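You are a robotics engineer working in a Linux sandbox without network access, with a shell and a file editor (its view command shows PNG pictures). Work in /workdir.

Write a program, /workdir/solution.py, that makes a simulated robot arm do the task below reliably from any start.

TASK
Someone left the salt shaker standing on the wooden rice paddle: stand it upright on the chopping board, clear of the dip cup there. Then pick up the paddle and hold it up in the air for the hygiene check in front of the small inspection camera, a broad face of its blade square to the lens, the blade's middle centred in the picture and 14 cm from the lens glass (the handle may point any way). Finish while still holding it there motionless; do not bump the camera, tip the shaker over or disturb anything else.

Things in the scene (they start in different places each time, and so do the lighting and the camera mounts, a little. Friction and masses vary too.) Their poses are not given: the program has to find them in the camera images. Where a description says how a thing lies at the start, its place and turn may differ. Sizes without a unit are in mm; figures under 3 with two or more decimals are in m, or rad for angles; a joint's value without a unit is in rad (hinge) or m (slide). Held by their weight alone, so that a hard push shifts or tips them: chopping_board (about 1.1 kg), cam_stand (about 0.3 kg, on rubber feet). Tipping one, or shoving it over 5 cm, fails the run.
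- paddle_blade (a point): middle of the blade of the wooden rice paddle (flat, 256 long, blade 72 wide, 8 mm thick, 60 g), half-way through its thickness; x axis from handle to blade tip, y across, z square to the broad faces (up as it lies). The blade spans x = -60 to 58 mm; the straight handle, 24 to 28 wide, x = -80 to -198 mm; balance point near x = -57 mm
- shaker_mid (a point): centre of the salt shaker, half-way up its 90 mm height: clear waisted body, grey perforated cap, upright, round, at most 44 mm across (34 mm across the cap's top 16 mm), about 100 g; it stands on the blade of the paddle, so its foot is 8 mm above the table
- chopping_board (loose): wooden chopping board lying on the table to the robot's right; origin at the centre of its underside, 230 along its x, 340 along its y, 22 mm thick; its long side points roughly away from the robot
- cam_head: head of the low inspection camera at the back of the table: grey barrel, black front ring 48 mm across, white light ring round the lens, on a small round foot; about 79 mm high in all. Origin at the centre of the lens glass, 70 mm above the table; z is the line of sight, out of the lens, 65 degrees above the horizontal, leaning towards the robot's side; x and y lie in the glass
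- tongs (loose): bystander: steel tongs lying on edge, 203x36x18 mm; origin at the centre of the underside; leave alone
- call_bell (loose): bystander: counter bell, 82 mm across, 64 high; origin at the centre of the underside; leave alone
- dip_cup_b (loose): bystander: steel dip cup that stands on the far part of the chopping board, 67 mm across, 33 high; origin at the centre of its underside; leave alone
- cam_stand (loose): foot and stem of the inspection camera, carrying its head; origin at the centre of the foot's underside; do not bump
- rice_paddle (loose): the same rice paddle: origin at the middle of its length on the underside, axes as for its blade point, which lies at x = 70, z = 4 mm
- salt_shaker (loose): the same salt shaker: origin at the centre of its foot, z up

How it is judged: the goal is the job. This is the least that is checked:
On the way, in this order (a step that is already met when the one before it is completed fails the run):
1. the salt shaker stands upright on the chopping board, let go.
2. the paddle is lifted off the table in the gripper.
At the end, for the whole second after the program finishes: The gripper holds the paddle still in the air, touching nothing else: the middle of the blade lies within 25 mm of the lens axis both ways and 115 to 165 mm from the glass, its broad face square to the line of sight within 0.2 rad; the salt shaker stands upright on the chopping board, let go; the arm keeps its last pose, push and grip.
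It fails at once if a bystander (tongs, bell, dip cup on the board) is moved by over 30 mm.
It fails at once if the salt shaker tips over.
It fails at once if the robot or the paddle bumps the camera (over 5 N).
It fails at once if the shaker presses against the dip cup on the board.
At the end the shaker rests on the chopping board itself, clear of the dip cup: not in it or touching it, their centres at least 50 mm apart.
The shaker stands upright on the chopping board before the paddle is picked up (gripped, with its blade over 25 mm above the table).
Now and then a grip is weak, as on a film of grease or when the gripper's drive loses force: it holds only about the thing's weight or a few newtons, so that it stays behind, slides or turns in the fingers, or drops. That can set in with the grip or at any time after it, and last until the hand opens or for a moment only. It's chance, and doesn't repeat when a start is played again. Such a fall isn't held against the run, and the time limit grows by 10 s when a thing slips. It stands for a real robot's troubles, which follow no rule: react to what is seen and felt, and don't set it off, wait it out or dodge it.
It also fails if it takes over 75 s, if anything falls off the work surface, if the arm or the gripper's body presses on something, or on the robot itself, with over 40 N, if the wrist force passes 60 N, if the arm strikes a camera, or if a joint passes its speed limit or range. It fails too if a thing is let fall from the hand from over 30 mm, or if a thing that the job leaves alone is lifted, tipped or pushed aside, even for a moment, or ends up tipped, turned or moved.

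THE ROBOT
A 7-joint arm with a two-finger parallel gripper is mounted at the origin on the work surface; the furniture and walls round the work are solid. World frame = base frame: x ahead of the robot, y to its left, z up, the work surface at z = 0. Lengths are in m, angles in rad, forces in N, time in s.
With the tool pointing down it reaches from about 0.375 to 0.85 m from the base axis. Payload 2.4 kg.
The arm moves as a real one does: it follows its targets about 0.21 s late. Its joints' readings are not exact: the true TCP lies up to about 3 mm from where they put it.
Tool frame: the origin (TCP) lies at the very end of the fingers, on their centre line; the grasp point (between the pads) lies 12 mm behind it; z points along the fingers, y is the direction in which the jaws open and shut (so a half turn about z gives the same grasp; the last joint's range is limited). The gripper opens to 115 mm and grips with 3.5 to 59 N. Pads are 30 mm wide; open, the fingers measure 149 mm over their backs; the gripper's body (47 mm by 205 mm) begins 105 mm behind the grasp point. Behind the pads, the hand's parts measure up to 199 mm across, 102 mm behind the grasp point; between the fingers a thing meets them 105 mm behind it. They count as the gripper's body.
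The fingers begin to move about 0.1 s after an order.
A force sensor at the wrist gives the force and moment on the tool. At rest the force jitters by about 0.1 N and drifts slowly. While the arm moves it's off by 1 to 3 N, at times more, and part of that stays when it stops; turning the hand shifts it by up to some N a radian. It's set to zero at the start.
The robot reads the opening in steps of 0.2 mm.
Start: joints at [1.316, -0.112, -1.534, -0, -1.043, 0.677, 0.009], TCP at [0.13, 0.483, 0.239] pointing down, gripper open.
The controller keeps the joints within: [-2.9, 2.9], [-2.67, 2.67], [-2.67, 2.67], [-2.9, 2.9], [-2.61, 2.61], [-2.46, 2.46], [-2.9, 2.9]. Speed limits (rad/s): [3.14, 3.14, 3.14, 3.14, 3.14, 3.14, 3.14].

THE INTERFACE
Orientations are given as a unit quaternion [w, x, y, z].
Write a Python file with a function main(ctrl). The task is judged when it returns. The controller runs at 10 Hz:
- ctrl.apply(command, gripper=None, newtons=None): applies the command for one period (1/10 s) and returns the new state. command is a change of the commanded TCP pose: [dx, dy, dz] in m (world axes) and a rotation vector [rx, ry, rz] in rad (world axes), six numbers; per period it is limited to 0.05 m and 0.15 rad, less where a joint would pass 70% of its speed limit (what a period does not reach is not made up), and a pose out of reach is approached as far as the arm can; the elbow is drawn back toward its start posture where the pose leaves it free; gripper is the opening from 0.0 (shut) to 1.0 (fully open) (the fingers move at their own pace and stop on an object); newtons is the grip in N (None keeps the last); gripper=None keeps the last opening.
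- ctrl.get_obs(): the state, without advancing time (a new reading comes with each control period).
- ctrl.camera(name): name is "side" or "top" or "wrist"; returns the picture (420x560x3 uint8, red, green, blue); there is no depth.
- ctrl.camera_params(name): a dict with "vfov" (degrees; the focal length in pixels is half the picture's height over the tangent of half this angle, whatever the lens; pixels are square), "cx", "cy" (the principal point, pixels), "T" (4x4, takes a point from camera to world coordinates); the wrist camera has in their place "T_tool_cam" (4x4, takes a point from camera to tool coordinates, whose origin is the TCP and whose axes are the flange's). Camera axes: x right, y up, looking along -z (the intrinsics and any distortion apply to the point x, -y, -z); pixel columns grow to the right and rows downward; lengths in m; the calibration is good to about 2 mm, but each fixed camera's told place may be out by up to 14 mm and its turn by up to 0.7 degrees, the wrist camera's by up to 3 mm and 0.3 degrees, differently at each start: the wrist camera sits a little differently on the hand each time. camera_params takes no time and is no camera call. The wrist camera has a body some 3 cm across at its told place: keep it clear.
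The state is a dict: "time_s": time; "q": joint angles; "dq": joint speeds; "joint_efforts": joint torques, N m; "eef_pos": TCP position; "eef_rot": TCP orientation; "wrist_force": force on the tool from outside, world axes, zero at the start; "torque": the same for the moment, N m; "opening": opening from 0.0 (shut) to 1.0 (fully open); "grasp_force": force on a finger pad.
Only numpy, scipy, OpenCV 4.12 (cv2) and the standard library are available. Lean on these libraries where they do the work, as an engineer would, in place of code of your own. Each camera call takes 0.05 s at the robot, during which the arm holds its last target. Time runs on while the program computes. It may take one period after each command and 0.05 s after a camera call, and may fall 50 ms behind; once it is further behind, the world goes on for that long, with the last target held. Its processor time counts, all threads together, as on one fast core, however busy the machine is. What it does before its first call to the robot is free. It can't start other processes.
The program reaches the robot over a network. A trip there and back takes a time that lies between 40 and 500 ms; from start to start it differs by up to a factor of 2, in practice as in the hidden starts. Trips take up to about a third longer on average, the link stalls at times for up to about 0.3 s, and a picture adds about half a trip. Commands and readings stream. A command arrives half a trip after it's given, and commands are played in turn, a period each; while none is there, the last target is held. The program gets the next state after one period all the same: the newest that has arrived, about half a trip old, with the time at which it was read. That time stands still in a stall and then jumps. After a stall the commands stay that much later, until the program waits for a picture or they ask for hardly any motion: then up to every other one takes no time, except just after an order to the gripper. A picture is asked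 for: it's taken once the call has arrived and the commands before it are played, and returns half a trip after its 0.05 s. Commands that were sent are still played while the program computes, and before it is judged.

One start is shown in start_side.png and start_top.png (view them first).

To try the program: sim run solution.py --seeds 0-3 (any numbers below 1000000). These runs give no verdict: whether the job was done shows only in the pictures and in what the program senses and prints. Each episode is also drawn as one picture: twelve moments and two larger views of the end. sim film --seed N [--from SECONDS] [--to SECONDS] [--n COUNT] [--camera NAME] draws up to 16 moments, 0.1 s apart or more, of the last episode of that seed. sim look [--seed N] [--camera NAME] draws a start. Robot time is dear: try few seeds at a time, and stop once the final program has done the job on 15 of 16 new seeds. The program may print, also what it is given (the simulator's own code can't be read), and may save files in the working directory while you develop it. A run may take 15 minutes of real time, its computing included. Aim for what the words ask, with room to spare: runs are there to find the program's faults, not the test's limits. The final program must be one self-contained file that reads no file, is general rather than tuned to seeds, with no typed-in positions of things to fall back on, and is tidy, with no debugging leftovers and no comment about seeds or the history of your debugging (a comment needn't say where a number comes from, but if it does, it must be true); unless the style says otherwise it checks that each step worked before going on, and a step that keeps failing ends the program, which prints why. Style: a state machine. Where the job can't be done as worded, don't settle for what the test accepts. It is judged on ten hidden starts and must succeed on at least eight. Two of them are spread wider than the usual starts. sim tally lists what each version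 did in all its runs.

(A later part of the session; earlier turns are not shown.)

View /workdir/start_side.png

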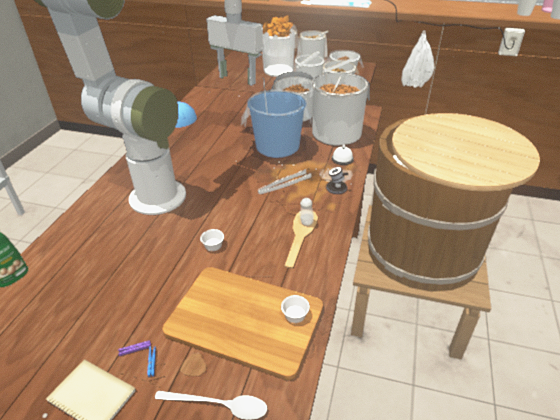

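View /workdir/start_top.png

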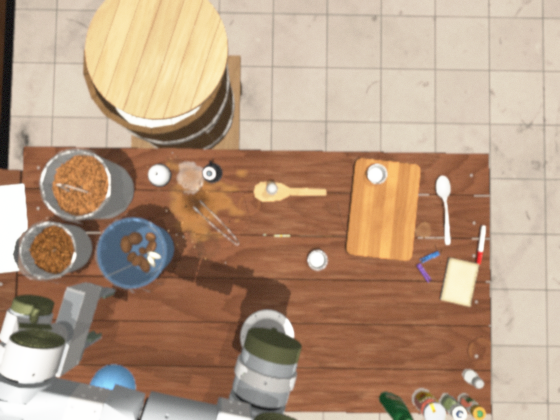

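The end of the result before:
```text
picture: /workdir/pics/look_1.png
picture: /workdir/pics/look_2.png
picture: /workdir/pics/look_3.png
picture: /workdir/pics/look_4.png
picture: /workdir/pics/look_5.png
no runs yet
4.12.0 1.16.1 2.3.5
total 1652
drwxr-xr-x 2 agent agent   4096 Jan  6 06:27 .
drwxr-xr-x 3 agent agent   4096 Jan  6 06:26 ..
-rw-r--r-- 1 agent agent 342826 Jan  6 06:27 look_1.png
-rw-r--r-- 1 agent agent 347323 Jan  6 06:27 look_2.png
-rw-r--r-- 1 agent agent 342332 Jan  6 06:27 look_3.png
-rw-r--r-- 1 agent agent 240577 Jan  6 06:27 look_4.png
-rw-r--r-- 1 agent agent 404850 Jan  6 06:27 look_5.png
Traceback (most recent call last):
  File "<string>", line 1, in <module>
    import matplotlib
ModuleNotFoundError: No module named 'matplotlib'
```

```bash
cd /workdir; for s in 4 5 6 7 8 9 10 11 12; do sim look --seed $s --camera top; done; python3 -c "
import cv2,numpy as np
ims=[cv2.imread(f'pics/look_{i}.png') for i in [1,2,3,6,7,8,9,10,11,12,13,14]]
print(ims[0].shape)
ims=[cv2.resize(i[120:340,100:500],None,fx=1.6,fy=1.6,interpolation=cv2.INTER_CUBIC) for i in ims]
cv2.imwrite('m.png',np.vstack([np.hstack(ims[i:i+3]) for i in range(0,12,3)]))"
```

View /workdir/m.png

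View /workdir/pics/look_4.png

```text
picture: /workdir/pics/look_6.png
picture: /workdir/pics/look_7.png
picture: /workdir/pics/look_8.png
picture: /workdir/pics/look_9.png
picture: /workdir/pics/look_10.png
picture: /workdir/pics/look_11.png
picture: /workdir/pics/look_12.png
picture: /workdir/pics/look_13.png
picture: /workdir/pics/look_14.png
(420, 560, 3)
```

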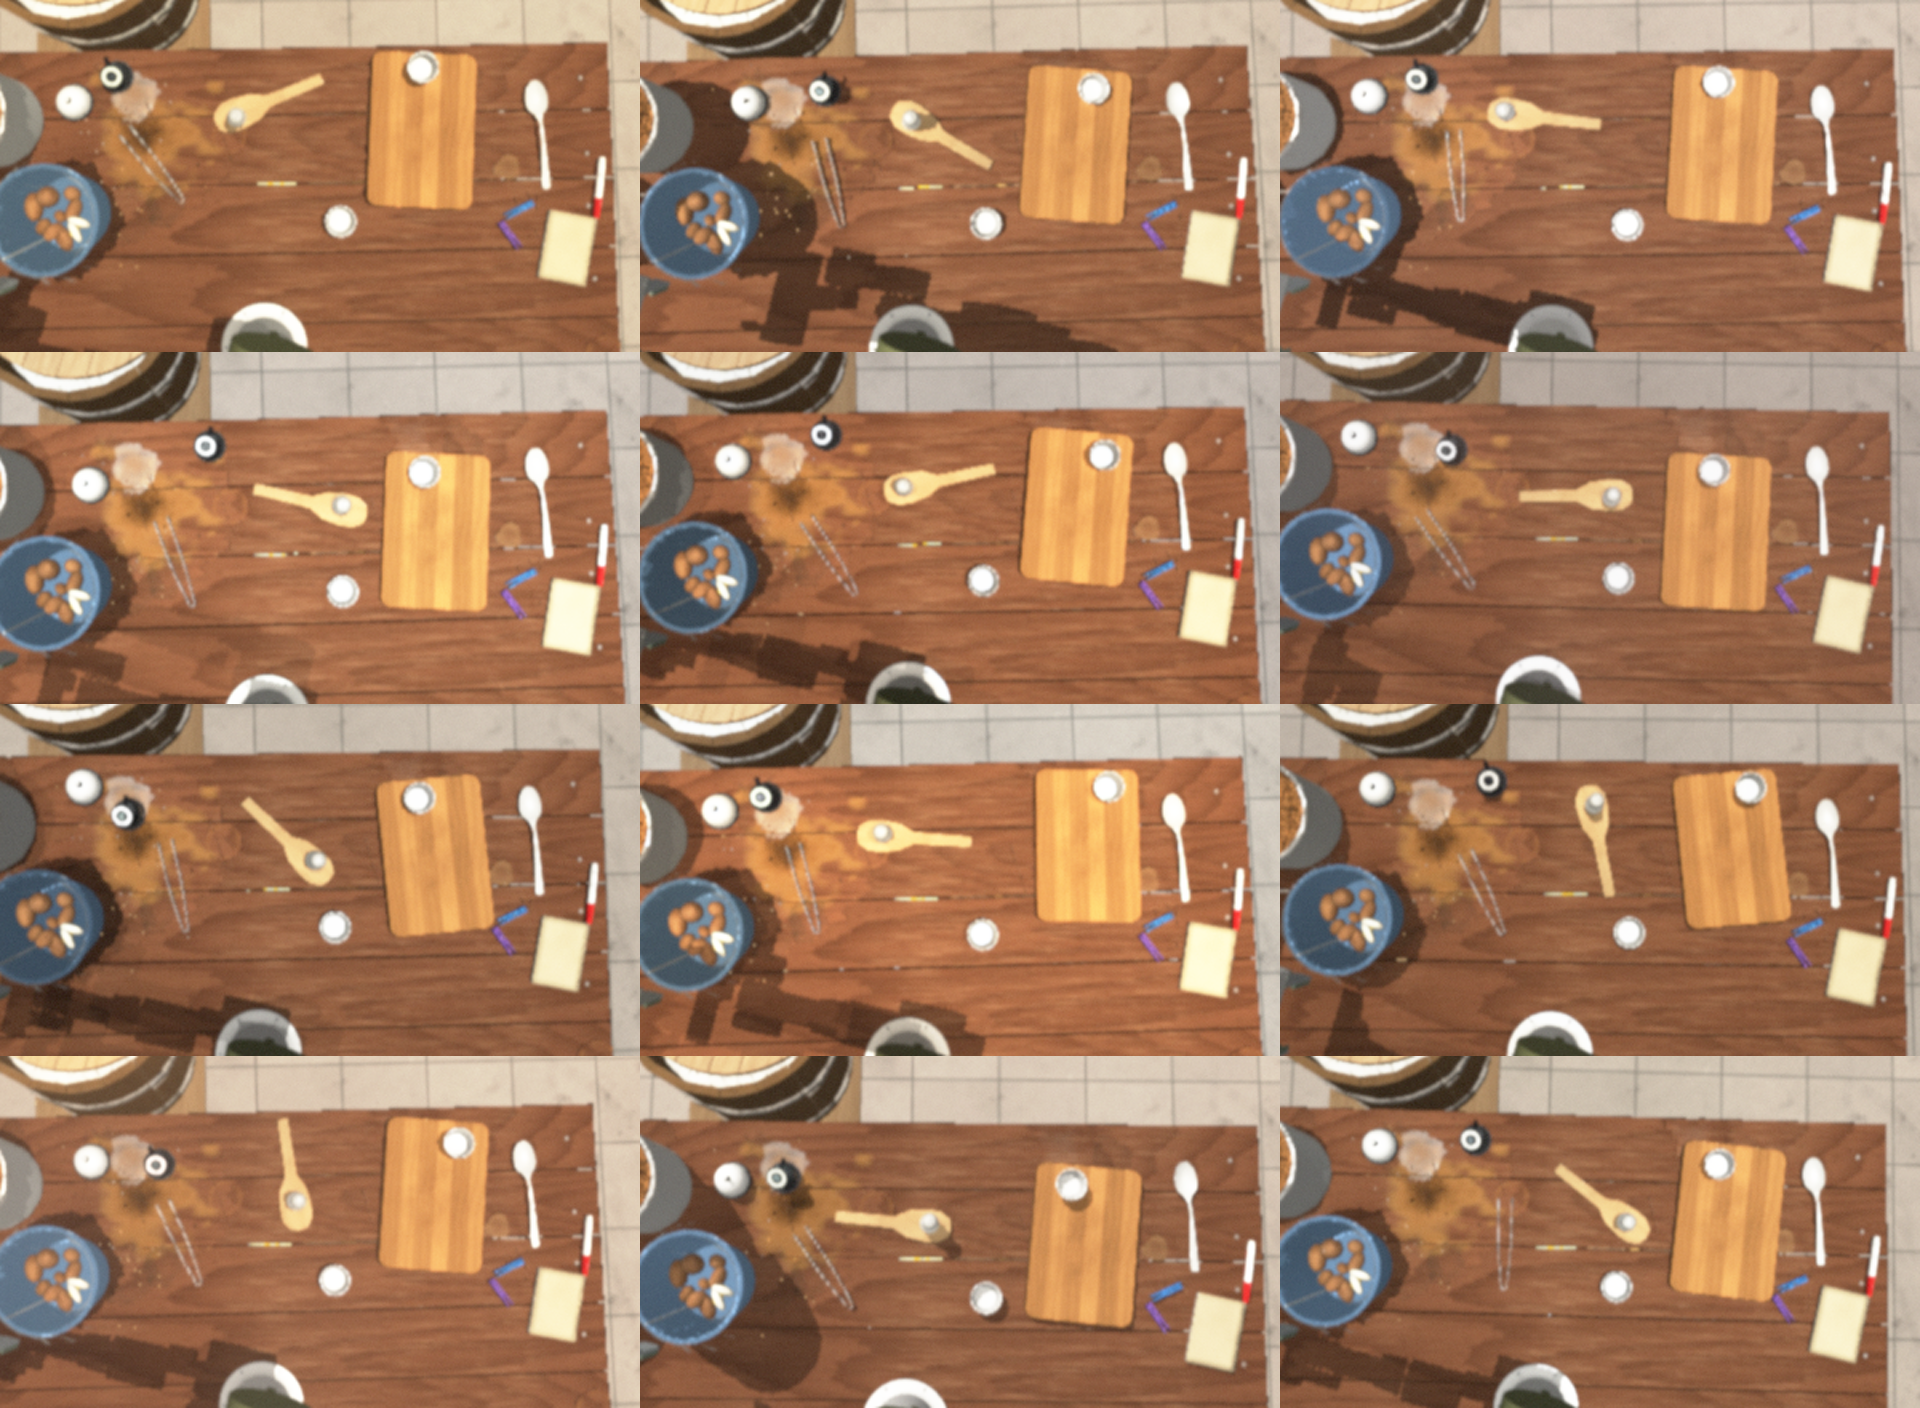

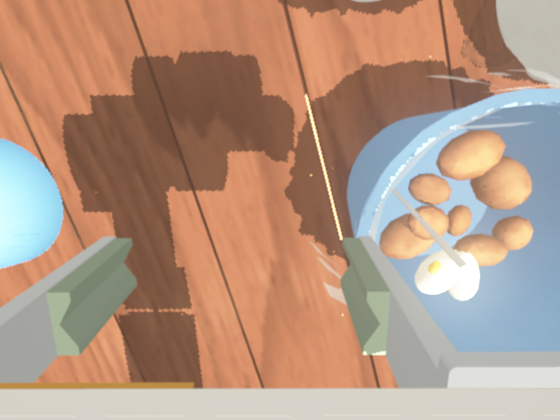

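```bash
cd /workdir; mkdir -p dev; cat > dev/p0.py <<'E'
import numpy as np, cv2, pickle, time
np.set_printoptions(precision=4,suppress=True)
def main(ctrl):
    print(ctrl.get_obs())
    for n in ("side","top","wrist"):
        print(n,ctrl.camera_params(n))
        ctrl.camera(n); print(ctrl.get_obs()['time_s'])
    for i in range(14):
        o=ctrl.apply([0,0,0.02 if i<4 else 0,0,0,0]); print(o['time_s'],o['eef_pos'])
E
sim run dev/p0.py --seeds 1
```

```text
seed 1: ran (3.24 s)
  peaks (forces smoothed over 0.04 s; joint_speed as a share of its limit): {'wrist_N': 2.49, 'joint_speed': 0.13}
  printed:
    {'time_s': 0.0, 'q': array([ 1.3158, -0.1066, -1.5443,  0.0014, -1.0453,  0.6767,  0.0088]), 'dq': array([-0.0047,  0.0201, -0.0247,  0.0051, -0.0091,  0.0067,  0.0006]), 'joint_efforts': array([ -0.005 , -33.8859,  39.0492,  -1.7011,   2.7151,   0.1205,
             0.0122]), 'eef_pos': array([0.1283, 0.4771, 0.23  ]), 'eef_rot': array([-0.0076, -0.608 ,  0.7939, -0.005 ]), 'wrist_force': array([0., 0., 0.]), 'torque': array([ 0.0033, -0.0075,  0.0022]), 'grasp_force': 0.0, 'opening': 0.9994623655913977}
    side {'vfov': 50.423400797289645, 'cx': 283.091498664216, 'cy': 208.0393113932212, 'T': array([[ 0.9672, -0.1519,  0.2035,  0.7253],
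           [ 0.2537,  0.6169, -0.745 , -1.0342],
           [-0.0124,  0.7722,  0.6352,  0.8938],
           [ 0.    ,  0.    ,  0.    ,  1.    ]])}
    0.125
    top {'vfov': 56.61974806155838, 'cx': 272.5040006391437, 'cy': 207.82401149526726, 'T': array([[-0.019 ,  0.9992, -0.0356,  0.388 ],
           [-0.9998, -0.019 ,  0.0013, -0.0159],
           [ 0.0006,  0.0356,  0.9994,  1.3763],
           [ 0.    ,  0.    ,  0.    ,  1.    ]])}
    0.2917
    wrist {'vfov': 58.92377257534375, 'cx': 282.62775043027466, 'cy': 207.23122477468542, 'T_tool_cam': array([[-0.0005, -0.965 , -0.2623, -0.0828],
           [-1.    ,  0.0007, -0.0007, -0.0224],
           [ 0.0009,  0.2623, -0.965 , -0.1932],
           [ 0.    ,  0.    ,  0.    ,  1.    ]])}
    0.4583
    0.5583 [0.1282 0.4771 0.23  ]
    0.6583 [0.128  0.4767 0.2296]
    0.75 [0.1283 0.4777 0.2381]
    0.8583 [0.1294 0.4818 0.2601]
    0.9583 [0.1296 0.4826 0.2797]
    1.0583 [0.1298 0.483  0.2996]
    1.1583 [0.1301 0.4842 0.3128]
    1.2583 [0.1297 0.4827 0.3155]
    1.3583 [0.1296 0.4824 0.3164]
    1.4583 [0.13   0.4824 0.3173]
    1.55 [0.1301 0.4825 0.3178]
    1.65 [0.1302 0.4825 0.3181]
    1.7583 [0.1303 0.4826 0.3183]
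    1.85 [0.1303 0.4825 0.3183]
seed 1 drawn, picture: /workdir/pics/film_1_1.png
1 run
```

```bash
cd /workdir; cat > dev/p1.py <<'E'
import numpy as np, cv2, pickle, time
from scipy.spatial.transform import Rotation as Ro
np.set_printoptions(precision=4,suppress=True)
def rot(o): q=o['eef_rot']; return Ro.from_quat([q[1],q[2],q[3],q[0]])
def down(yaw): return Ro.from_euler('z',yaw)*Ro.from_matrix(np.diag([-1.,1,-1]))
def main(ctrl):
    log=[];shots=[]
    o=ctrl.get_obs()
    S={'p':np.array([0.13,0.483,0.239]),'R':rot(o)}
    def shot(n):
        im=ctrl.camera(n); shots.append((n,im,ctrl.camera_params(n),ctrl.get_obs()))
    def go(p,R,T,wait=8):
        p0,R0=S['p'],S['R']; rv=(R*R0.inv()).as_rotvec(); n=int(T*10)
        for i in range(1,n+1+wait):
            u=min(1,i/n); s=u*u*(3-2*u)
            pp=p0+s*(np.array(p)-p0); RR=Ro.from_rotvec(s*rv)*R0
            o=ctrl.apply(np.r_[pp-S['p'],(RR*S['R'].inv()).as_rotvec()]); S['p'],S['R']=pp,RR
            log.append((o,pp,RR.as_quat()))
        print(o['time_s'],p,o['eef_pos']-pp,(rot(o)*R.inv()).as_rotvec(),o['q'],o['wrist_force'])
    shot('top');shot('side')
    go([0.13,0.483,0.33],S['R'],0.8,0)
    go([0.40,0.33,0.33],down(0.5),1.5,0)
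    go([0.52,0.27,0.22],down(0.3),1.2);shot('wrist');shot('side')
    go([0.45,0.27,0.2],Ro.from_euler('y',-0.4)*down(0.3),1.2);shot('wrist')
    go([0.5,0.22,0.2],Ro.from_euler('y',-0.43)*down(1.57),2);shot('wrist');shot('side')
    go([0.48,0.03,0.22],down(0),2);shot('wrist')
    go([0.48,0.07,0.14],down(0),1);shot('wrist')
    go([0.46,0.0,0.14],Ro.from_euler('x',0.5)*down(0),1.5);shot('wrist')
    go([0.46,-0.33,0.2],down(-0.5),2);shot('wrist')
    go([0.46,-0.1,0.2],down(-2.4),3);shot('wrist');shot('top')
    pickle.dump((log,shots),open('dev/p1.pkl','wb'))
E
sim run dev/p1.py --seeds 1; python3 -c "
import pickle,cv2,numpy as np
log,sh=pickle.load(open('dev/p1.pkl','rb'))
ims=[s[1][...,::-1] for s in sh[1:]]
print(len(ims))
cv2.imwrite('m.png',np.vstack([np.hstack(ims[i:i+3]) for i in range(0,12,3)]))"
```

View /workdir/m.png

```text
seed 1: ran (26.1 s)
  peaks (forces smoothed over 0.04 s; joint_speed as a share of its limit): {'wrist_N': 1.63, 'joint_speed': 0.37}
  printed:
    1.0917 [0.13, 0.483, 0.33] [-0.      0.0006 -0.025 ] [ 0.0228 -0.006   0.0002] [ 1.3158 -0.1096 -1.4036  0.0014 -1.0664  0.7758  0.0088] [-0.6683  0.2692 -0.1627]
    2.5917 [0.4, 0.33, 0.33] [-0.0289  0.0133 -0.0008] [ 0.0033 -0.0122  0.0824] [ 0.7606 -0.0952 -1.3445 -0.0058 -1.0684  0.8125  0.1764] [-0.4345  0.0692 -0.4774]
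    4.5917 [0.52, 0.27, 0.22] [-0.0004 -0.0006 -0.0014] [ 0.0034 -0.0161  0.0002] [ 0.4897  0.1074 -1.369  -0.0046 -0.9346  0.7147  0.1891] [-1.6458 -0.2206 -0.6846]
    6.9083 [0.45, 0.27, 0.2] [ 0.0005 -0.0003 -0.0005] [ 0.0042 -0.0175  0.0011] [ 0.8217 -0.4217 -1.9527 -0.3079 -0.9958  0.3299  0.5535] [-1.7124 -0.1737 -0.6595]
    9.8917 [0.5, 0.22, 0.2] [ 0.0011  0.0002 -0.0002] [ 0.0179 -0.0034  0.0081] [ 0.6278 -0.4151 -1.9492 -0.2459 -0.976   0.2714 -0.9105] [-0.2761  0.2257  0.004 ]
    13.0167 [0.48, 0.03, 0.22] [ 0.0004 -0.0002 -0.0005] [-0.0012 -0.0184  0.0002] [ 0.0738 -0.1822 -1.631  -0.0026 -1.0584  0.6162  0.0733] [-1.8366  0.0557 -0.288 ]
    15.0 [0.48, 0.07, 0.14] [ 0.0005 -0.0003 -0.0004] [-0.001  -0.0184 -0.0003] [ 0.157  -0.1418 -1.7534 -0.0038 -1.0006  0.5114  0.1575] [-1.7991 -0.0436 -0.3726]
    17.475 [0.46, 0.0, 0.14] [ 0.0004 -0.0002 -0.0005] [-0.0015 -0.0161 -0.0086] [-0.4697 -0.0616 -1.7688  0.451  -1.0449  0.6048 -0.4785] [-1.825  -0.2882 -1.1395]
    20.4417 [0.46, -0.33, 0.2] [ 0.0003 -0.0001 -0.0005] [-0.0094 -0.015  -0.0001] [-0.6153  0.0569 -1.4557  0.001  -0.9423  0.6691 -0.1151] [-2.2156  0.6923 -0.5753]
    24.4167 [0.46, -0.1, 0.2] [ 0.0004 -0.0005 -0.0004] [-0.0116  0.0141 -0.0002] [-0.191  -0.1728 -1.6609 -0.0141 -1.0557  0.6094  2.208 ] [-1.0186  2.4925 -0.4379]
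seed 1 drawn, picture: /workdir/pics/film_2_1.png
1 run
12
```

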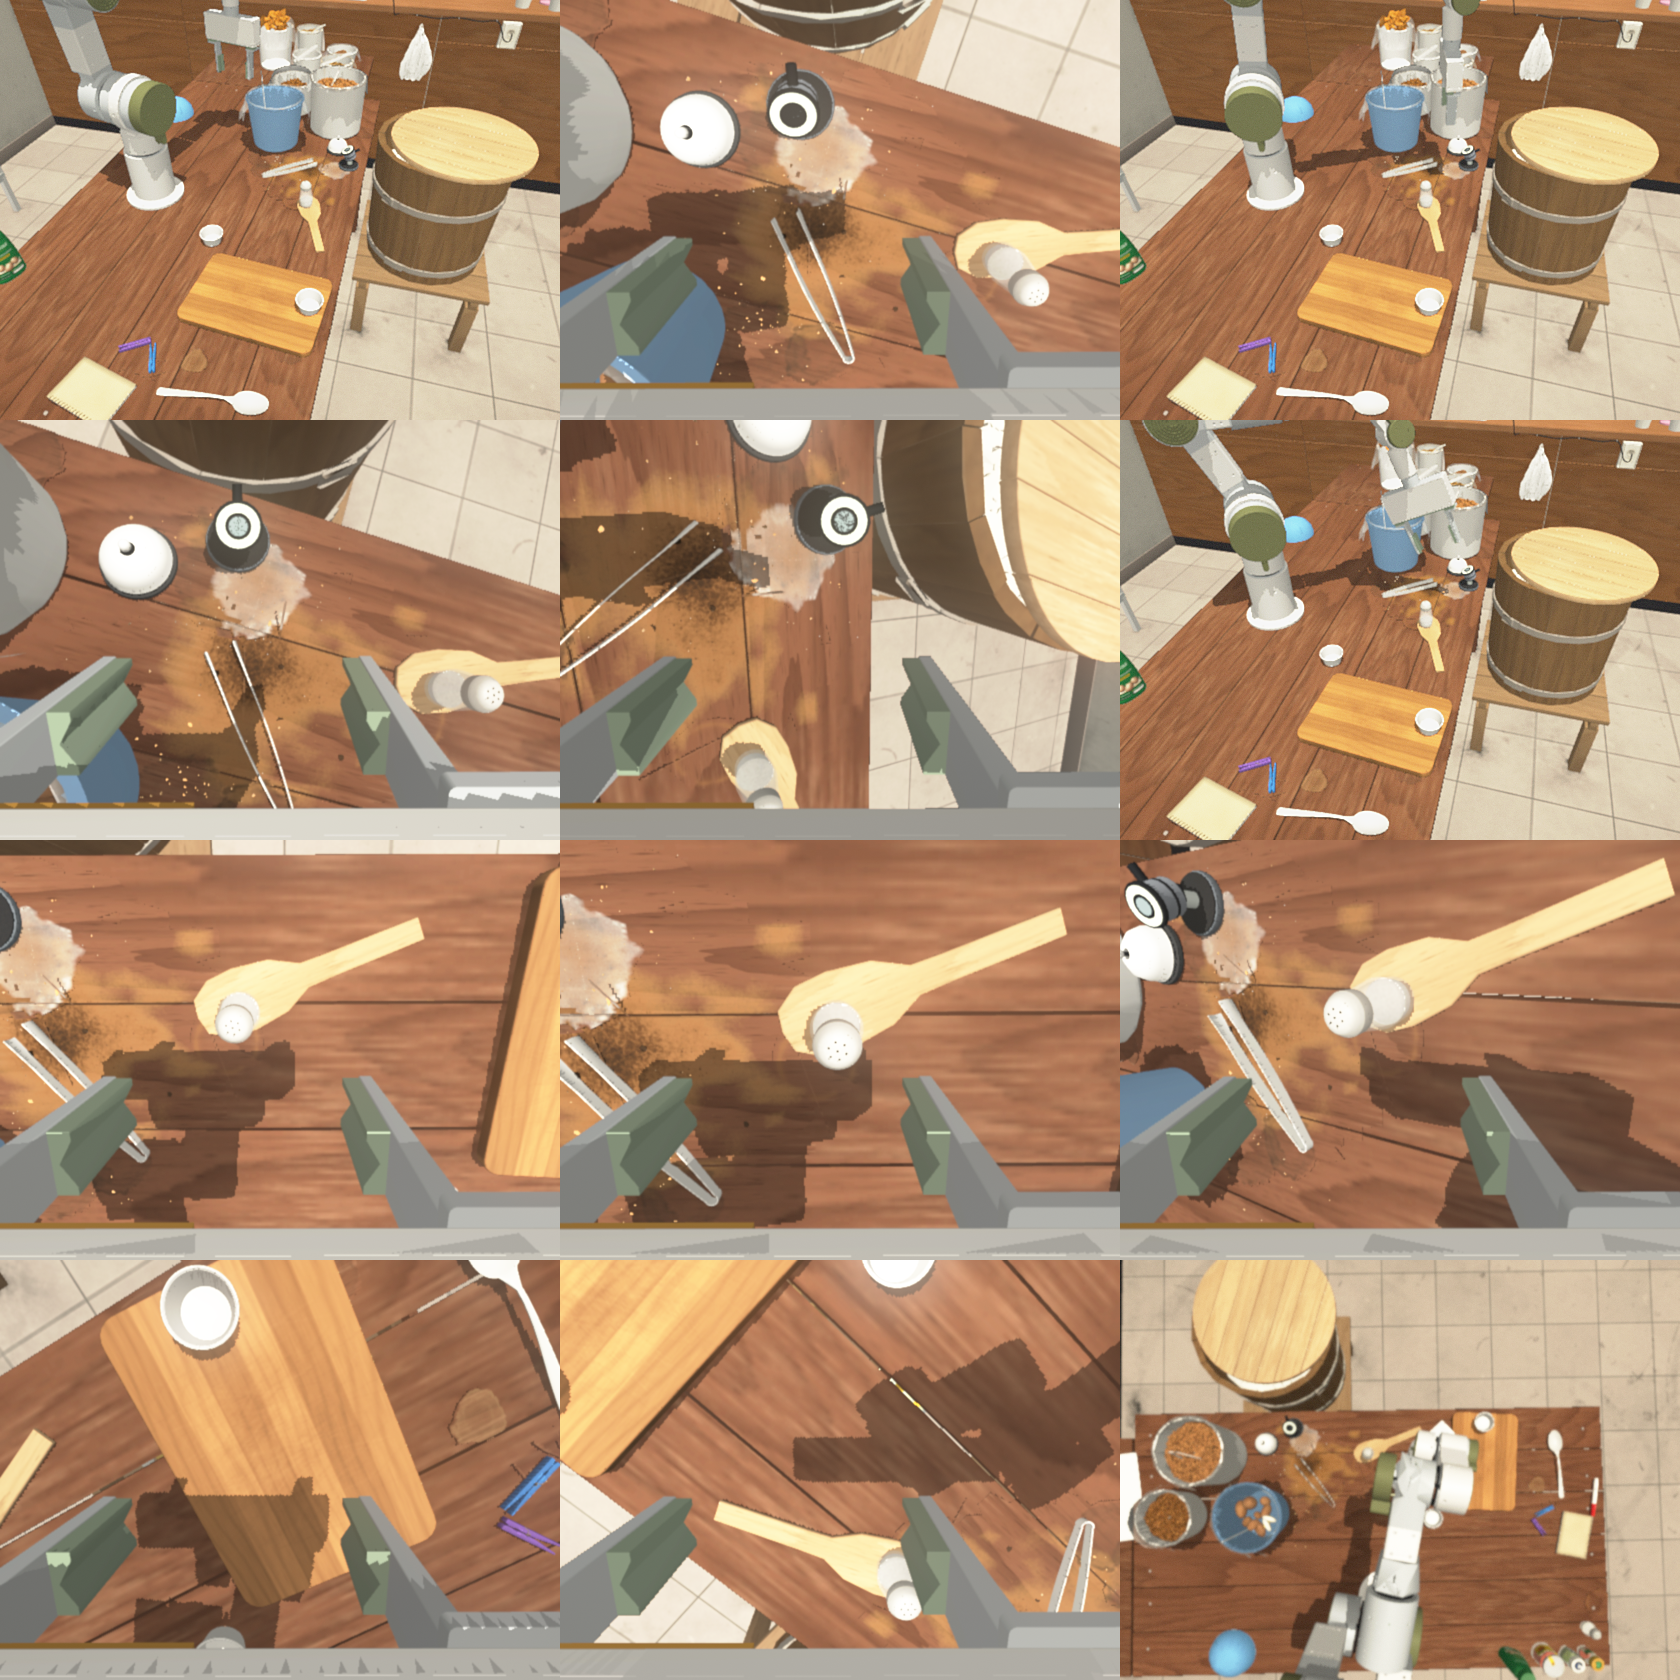

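```bash
cd /workdir; cat > dev/kin.py <<'E'
import pickle,numpy as np
from scipy.spatial.transform import Rotation as Ro
from scipy.optimize import least_squares
np.set_printoptions(precision=4,suppress=True,linewidth=150)
log,sh=pickle.load(open('dev/p1.pkl','rb'))
Q=np.array([l[0]['q'] for l in log]);P=np.array([l[0]['eef_pos'] for l in log]);R=Ro.from_quat(np.array([l[0]['eef_rot'] for l in log])[:,[1,2,3,0]])
def fk(x,Q):
    ax=x[:21].reshape(7,3);ax=ax/np.linalg.norm(ax,axis=1)[:,None];d=x[21:45].reshape(8,3)
    r=Ro.identity(len(Q));p=np.zeros((len(Q),3))
    for i in range(7):
        p=p+r.apply(d[i]); r=r*Ro.from_rotvec(Q[:,i:i+1]*ax[i])
    return p+r.apply(d[7]), r*Ro.from_rotvec(x[45:48])
def res(x):
    p,r=fk(x,Q[::3]); return np.r_[(p-P[::3]).ravel(),(r*R[::3].inv()).as_rotvec().ravel()*.3,1e-5*x[21:45]]
rng=np.random.default_rng(0);best=None
for t in range(10):
    ax=np.array([[0,0,1],[0,1,0],[0,-1,0],[0,0,1],[0,1,0],[0,-1,0],[0,0,1.]])
    ax[4:]*=rng.choice([-1,1],(3,1)) if t else 1
    x=np.r_[ax.ravel()+rng.normal(0,.01,21),np.tile([0,0,.15],8),0,0,0.1]
    s=least_squares(res,x,max_nfev=60)
    if best is None or s.cost<best.cost:best=s
x=best.x;print(best.cost,np.abs(best.fun).max());ax=x[:21].reshape(7,3);print(ax/np.linalg.norm(ax,axis=1)[:,None]);print(x[21:45].reshape(8,3),x[45:])
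for l in log[60:130]: print(round(l[0]['time_s'],2),l[1],l[0]['eef_pos']-l[1],l[0]['wrist_force'],l[0]['torque'])
E
python3 dev/kin.py; python3 -c "
import pickle,cv2,numpy as np
log,sh=pickle.load(open('dev/p1.pkl','rb'))
def c(i,x,y,w=140): return cv2.resize(sh[i][1][y:y+w,x:x+w,::-1],(560,560),interpolation=cv2.INTER_CUBIC)
cv2.imwrite('m.png',np.vstack([np.hstack([c(2,170,35),c(4,170,40),c(5,210,30)]),np.hstack([c(9,0,0),c(9,185,100),c(8,205,120)]),np.hstack([c(0,135,130,70),c(1,280,140,100),c(11,270,250)])]))"
```

View /workdir/m.png

```text
1.738991064688157e-11 3.2405999915096377e-06
[[ 0.  0.  1.]
 [-0.  1. -0.]
 [-0. -1.  0.]
 [-0.  0.  1.]
 [-0. -1.  0.]
 [-0.  1. -0.]
 [ 0.  0.  1.]]
[[ 0.     -0.      0.1611]
 [-0.      0.0041  0.1611]
 [ 0.      0.0041  0.3241]
 [-0.      0.0041  0.2287]
 [-0.     -0.0056  0.2287]
 [-0.     -0.0056  0.1338]
 [ 0.     -0.0056  0.1847]
 [-0.      0.      0.1847]] [-0.  0.  0.]
6.72 [0.45 0.27 0.2 ] [ 0.0008 -0.0002 -0.0004] [-1.7556 -0.3005 -0.6879] [-0.0428  0.5221 -0.0044]
6.82 [0.45 0.27 0.2 ] [ 0.0006 -0.0003 -0.0005] [-1.6683 -0.1427 -0.7816] [-0.0472  0.509  -0.0028]
6.91 [0.45 0.27 0.2 ] [ 0.0005 -0.0003 -0.0005] [-1.7124 -0.1737 -0.6595] [-0.0518  0.5134 -0.0036]
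7.19 [0.4504 0.2696 0.2   ] [ 0.0001  0.0001 -0.0005] [-1.7673 -0.1444 -0.6046] [-0.0468  0.5113 -0.0017]
7.28 [0.4514 0.2686 0.2   ] [-0.001   0.0011 -0.0005] [-1.5712 -0.1775 -0.6503] [-0.0427  0.5097  0.0038]
7.39 [0.453 0.267 0.2  ] [-0.0026  0.0028 -0.0005] [-1.7534 -0.4009 -0.6868] [-0.0459  0.5153 -0.0095]
7.49 [0.4552 0.2648 0.2   ] [-0.0046  0.0051 -0.0004] [-1.7189 -0.3238 -0.4827] [-0.0456  0.5154 -0.0056]
7.59 [0.4578 0.2622 0.2   ] [-0.0061  0.007  -0.0002] [-1.9587 -0.3229 -0.7626] [-0.0475  0.5135  0.0012]
7.69 [0.4608 0.2592 0.2   ] [-0.0071  0.0081 -0.0001] [-1.961  -0.5253 -0.6202] [-0.0363  0.5383 -0.0003]
7.79 [0.4641 0.2559 0.2   ] [-0.0077  0.0086  0.0002] [-2.1566 -0.6369 -0.0198] [-0.0344  0.5213 -0.0051]
7.88 [0.4676 0.2524 0.2   ] [-0.0088  0.0096  0.0002] [-1.6311  0.0063 -0.8606] [-0.0376  0.5191  0.0021]
7.99 [0.4713 0.2487 0.2   ] [-0.0093  0.0099  0.0001] [-1.7787 -0.0448  0.1104] [-0.0393  0.5258  0.0016]
8.09 [0.475 0.245 0.2  ] [-0.0099  0.0103  0.    ] [-1.6587 -0.026  -0.4916] [-0.0349  0.526  -0.0134]
8.19 [0.4787 0.2413 0.2   ] [-0.0103  0.0103 -0.    ] [-1.396   0.3578 -0.8529] [-0.0458  0.519  -0.0113]
8.29 [0.4824 0.2376 0.2   ] [-0.0106  0.0101 -0.0001] [-1.8246  0.0253  0.0955] [-0.0442  0.525  -0.0033]
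8.38 [0.4859 0.2341 0.2   ] [-0.0111  0.0098 -0.0002] [-1.2935 -0.2974  0.2301] [-0.0442  0.5198 -0.0127]
8.49 [0.4892 0.2308 0.2   ] [-0.0108  0.0086 -0.0005] [-0.6266  0.0527 -0.7787] [-0.0458  0.5223 -0.0083]
8.59 [0.4922 0.2278 0.2   ] [-0.0107  0.0076 -0.0007] [-1.1229  0.1945 -0.6279] [-0.0609  0.5385 -0.0249]
8.69 [0.4948 0.2252 0.2   ] [-0.01    0.0067 -0.0006] [-0.8314 -0.2002 -0.6877] [-0.0492  0.5216 -0.0078]
8.79 [0.497 0.223 0.2  ] [-0.0093  0.0055 -0.0007] [-0.3063 -0.0725 -0.4425] [-0.0541  0.5209 -0.0138]
8.89 [0.4986 0.2214 0.2   ] [-0.0082  0.0041 -0.0007] [-0.8795 -0.4201 -0.4335] [-0.0575  0.5149 -0.0125]
8.98 [0.4996 0.2204 0.2   ] [-0.0072  0.0026 -0.0011] [-0.543  -0.0543 -0.2598] [-0.0502  0.5084 -0.0004]
9.08 [0.5  0.22 0.2 ] [-0.0059  0.0007 -0.0017] [-0.2914 -0.2094 -0.182 ] [-0.0683  0.5026 -0.0108]
9.19 [0.5  0.22 0.2 ] [-0.0044 -0.0011 -0.0021] [-0.1817  0.0602  0.2099] [-0.0685  0.5125 -0.0044]
9.29 [0.5  0.22 0.2 ] [-0.0035 -0.0018 -0.0022] [-0.6179  0.404  -0.3257] [-0.0788  0.538  -0.0144]
9.39 [0.5  0.22 0.2 ] [-0.0019 -0.001  -0.0013] [-0.5666  0.2593 -0.2494] [-0.0511  0.5126  0.005 ]
9.48 [0.5  0.22 0.2 ] [-0.0008 -0.0006 -0.0008] [-0.3577  0.2615 -0.1636] [-0.0573  0.5122 -0.0023]
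9.58 [0.5  0.22 0.2 ] [-0.0001 -0.0004 -0.0007] [-0.456   0.3025  0.0699] [-0.0609  0.5203 -0.0022]
9.69 [0.5  0.22 0.2 ] [ 0.0005 -0.0002 -0.0005] [-0.199   0.2331  0.0006] [-0.0631  0.5153 -0.0073]
9.79 [0.5  0.22 0.2 ] [ 0.0009  0.     -0.0003] [-0.4337  0.0744  0.1175] [-0.0649  0.5237 -0.0072]
9.89 [0.5  0.22 0.2 ] [ 0.0011  0.0002 -0.0002] [-0.2761  0.2257  0.004 ] [-0.0572  0.5066 -0.0117]
10.32 [0.4999 0.2186 0.2001] [ 0.0008  0.0012 -0.0005] [-0.3989  0.1198 -0.048 ] [-0.0646  0.5169 -0.0106]
10.43 [0.4994 0.2147 0.2006] [ 0.0011  0.0051 -0.001 ] [-0.378   0.1896 -0.033 ] [-0.0612  0.5077 -0.0003]
10.53 [0.4988 0.2085 0.2012] [ 0.0015  0.0104 -0.0019] [-0.3493  0.1348 -0.0178] [-0.0395  0.5074  0.0026]
10.62 [0.4979 0.2002 0.2021] [ 0.0021  0.0163 -0.0024] [-0.0911  0.0955 -0.8825] [-0.0555  0.5506  0.0001]
10.72 [0.4969 0.1903 0.2031] [ 0.004   0.0228 -0.0018] [-0.3591  0.538  -0.2384] [-0.0185  0.485   0.0199]
10.82 [0.4957 0.179  0.2043] [ 0.0045  0.0276 -0.0024] [-0.9417  1.1245  0.0035] [-0.0154  0.5062  0.0047]
10.93 [0.4944 0.1665 0.2056] [ 0.005   0.0317 -0.0029] [-0.2328  0.3602 -0.0531] [-0.0005  0.4922 -0.0002]
11.03 [0.493  0.1531 0.207 ] [ 0.0056  0.0351 -0.0033] [-1.3418 -0.1136  0.0379] [ 0.005   0.4623 -0.0063]
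11.12 [0.4915 0.1392 0.2085] [ 0.0061  0.0385 -0.0037] [-0.4093  0.0671  0.0704] [0.02   0.4453 0.0034]
11.22 [0.49  0.125 0.21 ] [ 0.0064  0.0392 -0.0039] [-0.8093  0.7826 -0.068 ] [0.0427 0.3962 0.0069]
11.32 [0.4885 0.1108 0.2115] [ 0.0067  0.0412 -0.0041] [-0.9698  1.6835 -0.0059] [ 0.051   0.3752 -0.0055]
11.43 [0.487  0.0969 0.213 ] [ 0.0068  0.04   -0.0041] [-0.8995 -0.0833 -1.1082] [0.0544 0.3312 0.0004]
11.53 [0.4856 0.0835 0.2144] [ 0.0069  0.0392 -0.0041] [-0.9401 -0.9364 -0.8041] [ 0.0571  0.2957 -0.0146]
11.62 [0.4843 0.071  0.2157] [ 0.0069  0.0375 -0.0041] [-1.4303 -0.5763 -0.3272] [ 0.0506  0.2489 -0.0091]
11.72 [0.4831 0.0597 0.2169] [ 0.0069  0.0362 -0.004 ] [-1.0895 -1.1759 -0.1312] [ 0.0357  0.2161 -0.0115]
11.82 [0.4821 0.0498 0.2179] [ 0.0065  0.0317 -0.0037] [-1.0913  0.185  -0.1143] [ 0.0228  0.1757 -0.0075]
11.93 [0.4812 0.0415 0.2188] [ 0.0062  0.0276 -0.0034] [-1.1465 -0.262   0.2644] [ 0.0071  0.1464 -0.014 ]
12.02 [0.4806 0.0353 0.2194] [ 0.0058  0.0236 -0.0031] [-0.3096 -0.8051 -0.7204] [-0.0173  0.1226 -0.0022]
12.12 [0.4801 0.0314 0.2199] [ 0.0052  0.017  -0.0025] [-1.114  -0.1553 -0.8965] [-0.0343  0.0958 -0.0021]
12.22 [0.48 0.03 0.22] [ 0.0046  0.011  -0.0019] [-1.3128 -0.1885  0.196 ] [-0.042   0.0809 -0.0071]
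12.32 [0.48 0.03 0.22] [ 0.0033  0.0048 -0.0013] [-1.3081 -0.724  -0.6269] [-0.0666  0.0565  0.0025]
12.42 [0.48 0.03 0.22] [ 0.0021  0.0019 -0.001 ] [-1.954  -0.4673 -0.0431] [-0.0656  0.0602  0.0035]
12.53 [0.48 0.03 0.22] [ 0.0014  0.0006 -0.0006] [-1.9163 -0.0228 -0.192 ] [-0.0486  0.0562 -0.0025]
12.62 [0.48 0.03 0.22] [ 0.0009  0.0002 -0.0005] [-1.8212  0.1343 -0.2487] [-0.0387  0.0455 -0.002 ]
12.72 [0.48 0.03 0.22] [ 0.0007  0.0001 -0.0004] [-1.9153  0.091  -0.235 ] [-0.0442  0.0398  0.0084]
12.82 [0.48 0.03 0.22] [ 0.0006  0.     -0.0004] [-1.8141  0.1879 -0.2691] [-0.033   0.0487  0.0052]
12.93 [0.48 0.03 0.22] [ 0.0005 -0.0001 -0.0004] [-1.7798  0.1148 -0.2372] [-0.0418  0.0407  0.0038]
13.02 [0.48 0.03 0.22] [ 0.0004 -0.0002 -0.0005] [-1.8366  0.0557 -0.288 ] [-0.0492  0.0492 -0.0025]
13.29 [0.48   0.0311 0.2178] [ 0.0003 -0.0014  0.0018] [-1.8674  0.1812 -0.2613] [-0.0431  0.0413  0.001 ]
13.4 [0.48   0.0342 0.2117] [ 0.0003 -0.0045  0.0079] [-1.8433  0.106  -0.2598] [-0.0451  0.0515 -0.0042]
13.49 [0.48   0.0386 0.2027] [ 0.0003 -0.0089  0.0168] [-1.9636  0.1092 -0.2125] [-0.0491  0.0514  0.0009]
13.6 [0.48   0.0441 0.1918] [ 0.0004 -0.0141  0.0258] [-1.8834 -1.1333  0.5995] [-0.1282  0.0432  0.0086]
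13.7 [0.48 0.05 0.18] [ 0.0002 -0.0163  0.0297] [-1.8916 -0.4267 -0.7026] [-0.0754  0.0414  0.0109]
13.8 [0.48   0.0559 0.1682] [ 0.0001 -0.0171  0.0314] [-1.6089 -0.7565 -0.4325] [-0.049   0.046   0.0073]
13.9 [0.48   0.0614 0.1573] [ 0.0001 -0.0166  0.0312] [-1.5674 -0.2711 -0.2823] [-0.0485  0.05    0.0174]
14.0 [0.48   0.0658 0.1483] [ 0.0001 -0.0148  0.0285] [-1.8153 -0.3492 -0.395 ] [-0.0328  0.0417 -0.0011]
14.1 [0.48   0.0689 0.1422] [ 0.     -0.0119  0.0233] [-1.8393  0.1641 -0.3044] [-0.0337  0.0421  0.0101]
14.2 [0.48 0.07 0.14] [-0.0001 -0.0079  0.0155] [-1.4984  0.0047  0.0124] [-0.0263  0.0369  0.0085]
14.3 [0.48 0.07 0.14] [-0.0002 -0.0039  0.0077] [-1.8529  0.1052 -0.7042] [-0.019   0.0436  0.0195]
```

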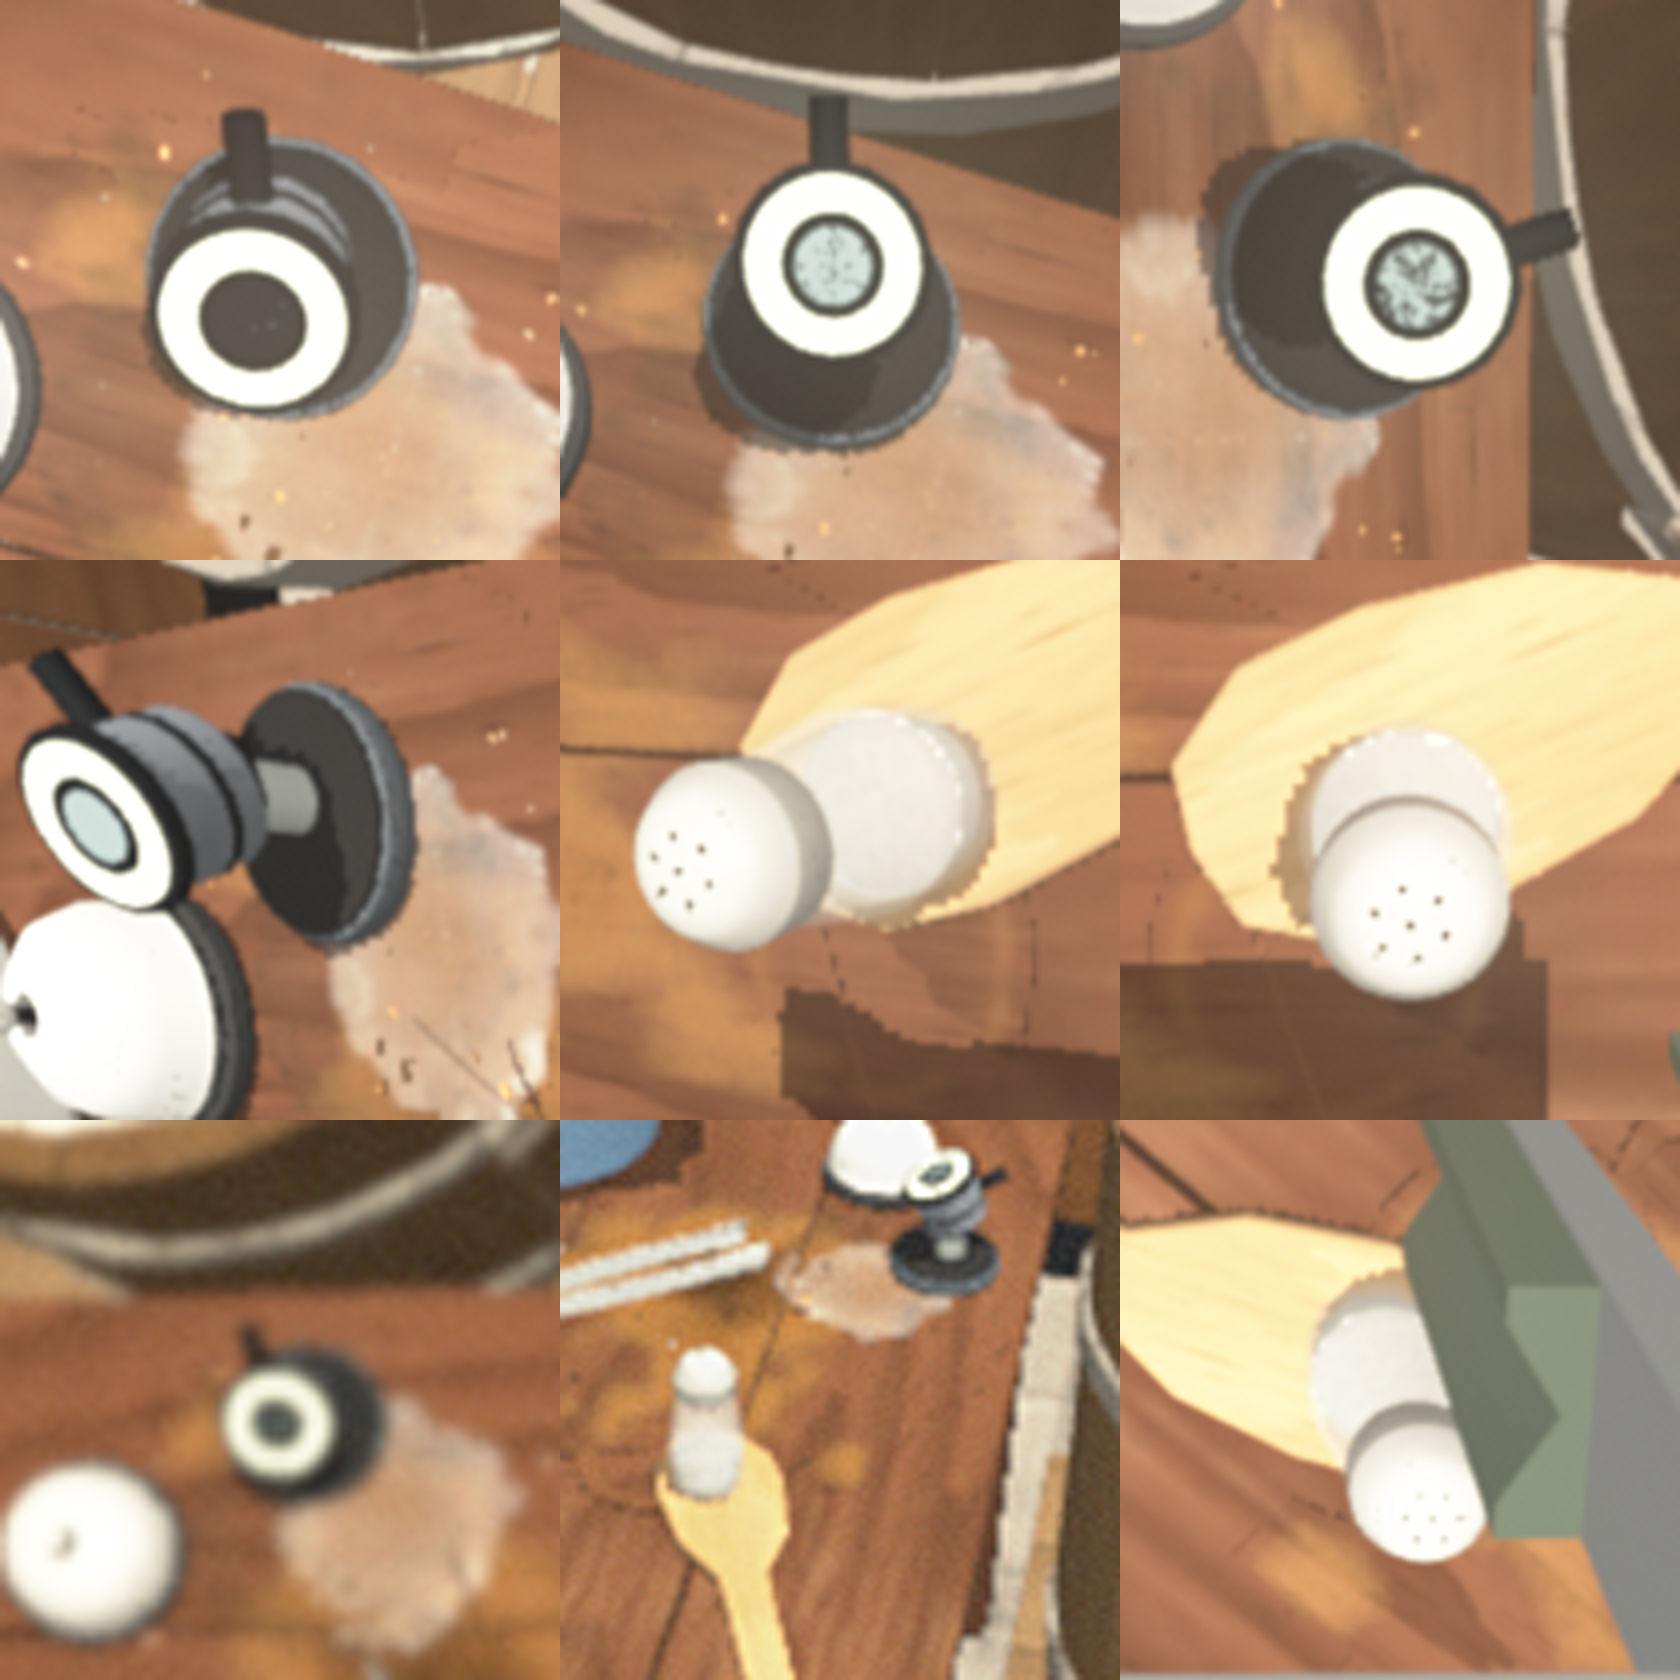

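```bash
cd /workdir; cat > dev/m1.py <<'E'
import pickle,numpy as np,cv2
from scipy.spatial.transform import Rotation as Ro
np.set_printoptions(precision=4,suppress=True,linewidth=150)
log,sh=pickle.load(open('dev/p1.pkl','rb'))
def cam(s):
    n,im,p,o=s
    if n=='wrist':
        T=np.eye(4);T[:3,:3]=Ro.from_quat(o['eef_rot'][[1,2,3,0]]).as_matrix();T[:3,3]=o['eef_pos'];T=T@p['T_tool_cam']
    else:T=p['T']
    f=210/np.tan(np.radians(p['vfov']/2));return T,f,p['cx'],p['cy']
def proj(c,P):
    T,f,cx,cy=c;q=(P-T[:3,3])@T[:3,:3];return np.stack([cx+f*q[...,0]/-q[...,2],cy-f*q[...,1]/-q[...,2]],-1)
def back(c,uv,z):
    T,f,cx,cy=c;uv=np.array(uv,float);d=np.stack([(uv[...,0]-cx)/f,-(uv[...,1]-cy)/f,-np.ones(uv.shape[:-1])],-1)@T[:3,:3].T
    return T[:3,3]+d*((z-T[2,3])/d[...,2])[...,None]
for i in (7,8,9):
    im=sh[i][1].astype(float);m=((im[...,1]/(im[...,0]+1)>0.8)&(im[...,2]/(im[...,0]+1)<0.78)&(im[...,0]>200)).astype(np.uint8)
    c=max(cv2.findContours(m,cv2.RETR_EXTERNAL,cv2.CHAIN_APPROX_NONE)[0],key=cv2.contourArea)
    P=back(cam(sh[i]),cv2.approxPolyDP(c,1.3,True)[:,0],0.008)[:,:2]
    e=P[np.argsort(P[:,1])[:2]].mean(0);tip=P[np.argmax(np.linalg.norm(P-e,axis=1))];u=(tip-e)/np.linalg.norm(tip-e)
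    print(i,e,tip);print(np.round(np.c_[(P-e)@u-.198,(P-e)@[-u[1],u[0]]]*1000,1).tolist())
for i,uv in ((8,(205+1410/4-280,120+(925-560)/4)),(9,(185+(679-560)/4,100+(871-560)/4)),(11,(270+(1433-1120)/4,250+(1519-1120)/4))):
    print(back(cam(sh[i]),np.array(uv)-.5,0.098), back(cam(sh[i]),np.array(uv)-.5,0.09))
for i,uv in ((2,(170+253/4,35+318/4)),(4,(170+(832-560)/4,40+263/4)),(5,(210+(1417-1120)/4,30+283/4)),(9,(95/4,(825-560)/4))):
    c=cam(sh[i]);p=back(c,np.array(uv)-.5,0.07);print(p,'mm/px',-((p-c[0][:3,3])@c[0][:3,2])/c[1]*1000)
for i,pts in ((0,[(250,190),(320,172),(360,200),(200,230),(195,180),(150,60)]),(7,[(270,135),(360,100),(300,60),(300,260),(50,120),(550,200),(235,180)])):
    print([sh[i][1][y,x].tolist() for x,y in pts])
E
python3 dev/m1.py; python3 -c "
import cv2,numpy as np
ims=[cv2.imread(f'pics/look_{i}.png')[120:340,100:500].astype(float)+1 for i in [1,2,3,6,7,8,9,10,11,12,13,14]]
ims=[np.clip((i[...,1]/i[...,2]-0.5)*500,0,255).astype(np.uint8) for i in ims]
cv2.imwrite('m.png',np.vstack([np.hstack(ims[i:i+3]) for i in range(0,12,3)]))"
```

View /workdir/m.png

```text
7 [ 0.5759 -0.1393] [0.4904 0.101 ]
[[-198.2, -19.5], [-194.5, -21.8], [-69.5, -18.0], [-33.4, -34.1], [5.2, -37.9], [33.2, -34.4], [49.6, -23.1], [54.2, -17.8], [57.0, -0.0], [52.0, 19.8], [44.0, 23.8], [44.1, 15.3], [41.2, 8.0], [26.0, -8.9], [10.7, -15.0], [-2.6, -10.3], [-10.1, 0.4], [-11.5, 12.5], [-8.6, 23.3], [5.9, 33.7], [-38.3, 25.6], [-69.8, 7.9], [-197.1, 1.3], [-198.9, -1.3]]
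8 [ 0.5855 -0.1359] [0.4924 0.1017]
[[-198.3, -10.5], [-196.2, -12.2], [-68.9, -12.6], [-35.7, -29.2], [2.8, -34.3], [33.0, -31.5], [53.3, -17.8], [57.3, 0.0], [53.4, 20.4], [39.6, 29.8], [38.9, 28.1], [42.5, 22.7], [41.4, 20.1], [43.1, 12.4], [35.9, 4.5], [33.8, -0.5], [27.6, -3.9], [27.4, -6.7], [22.7, -8.7], [20.9, -6.1], [28.9, -0.6], [31.5, 3.3], [33.0, 11.5], [28.5, 0.6], [20.9, -6.1], [7.3, -9.3], [-0.4, -7.2], [-6.8, -1.9], [-12.7, 10.0], [-13.1, 18.8], [-5.5, 36.5], [-11.3, 33.8], [-36.2, 30.8], [-69.3, 13.2], [-197.7, 10.5]]
9 [ 0.5849 -0.1374] [0.5092 0.1037]
[[-197.3, -11.5], [-68.7, -3.0], [-35.9, -17.1], [3.8, -19.7], [30.8, -16.2], [54.8, -0.0], [50.1, 4.2], [50.5, 2.1], [24.4, -1.2], [12.0, 2.3], [1.9, 7.9], [-4.8, 17.0], [-5.1, 26.1], [-7.7, 27.6], [-5.3, 38.9], [-1.9, 39.9], [-2.6, 41.0], [7.0, 48.1], [16.8, 47.9], [19.7, 50.1], [0.3, 50.5], [-40.9, 41.2], [-70.5, 22.4], [-198.7, 11.5]]
[0.4977 0.0512 0.098 ] [0.4956 0.0513 0.09  ]
[0.4965 0.0513 0.098 ] [0.4948 0.0578 0.09  ]
[0.5002 0.0467 0.098 ] [0.5033 0.0517 0.09  ]
[0.5886 0.3143 0.07  ] mm/px 0.8972560559527046
[0.5886 0.3153 0.07  ] mm/px 0.9543070044434053
[0.586  0.3107 0.07  ] mm/px 0.9005459152261691
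[0.5871 0.3176 0.07  ] mm/px 1.0327967971264749
[[236, 228, 208], [161, 105, 72], [220, 149, 84], [183, 124, 73], [220, 181, 146], [245, 219, 154]]
[[252, 231, 171], [248, 220, 157], [187, 128, 94], [172, 115, 84], [229, 194, 157], [250, 201, 127], [255, 255, 254]]
```

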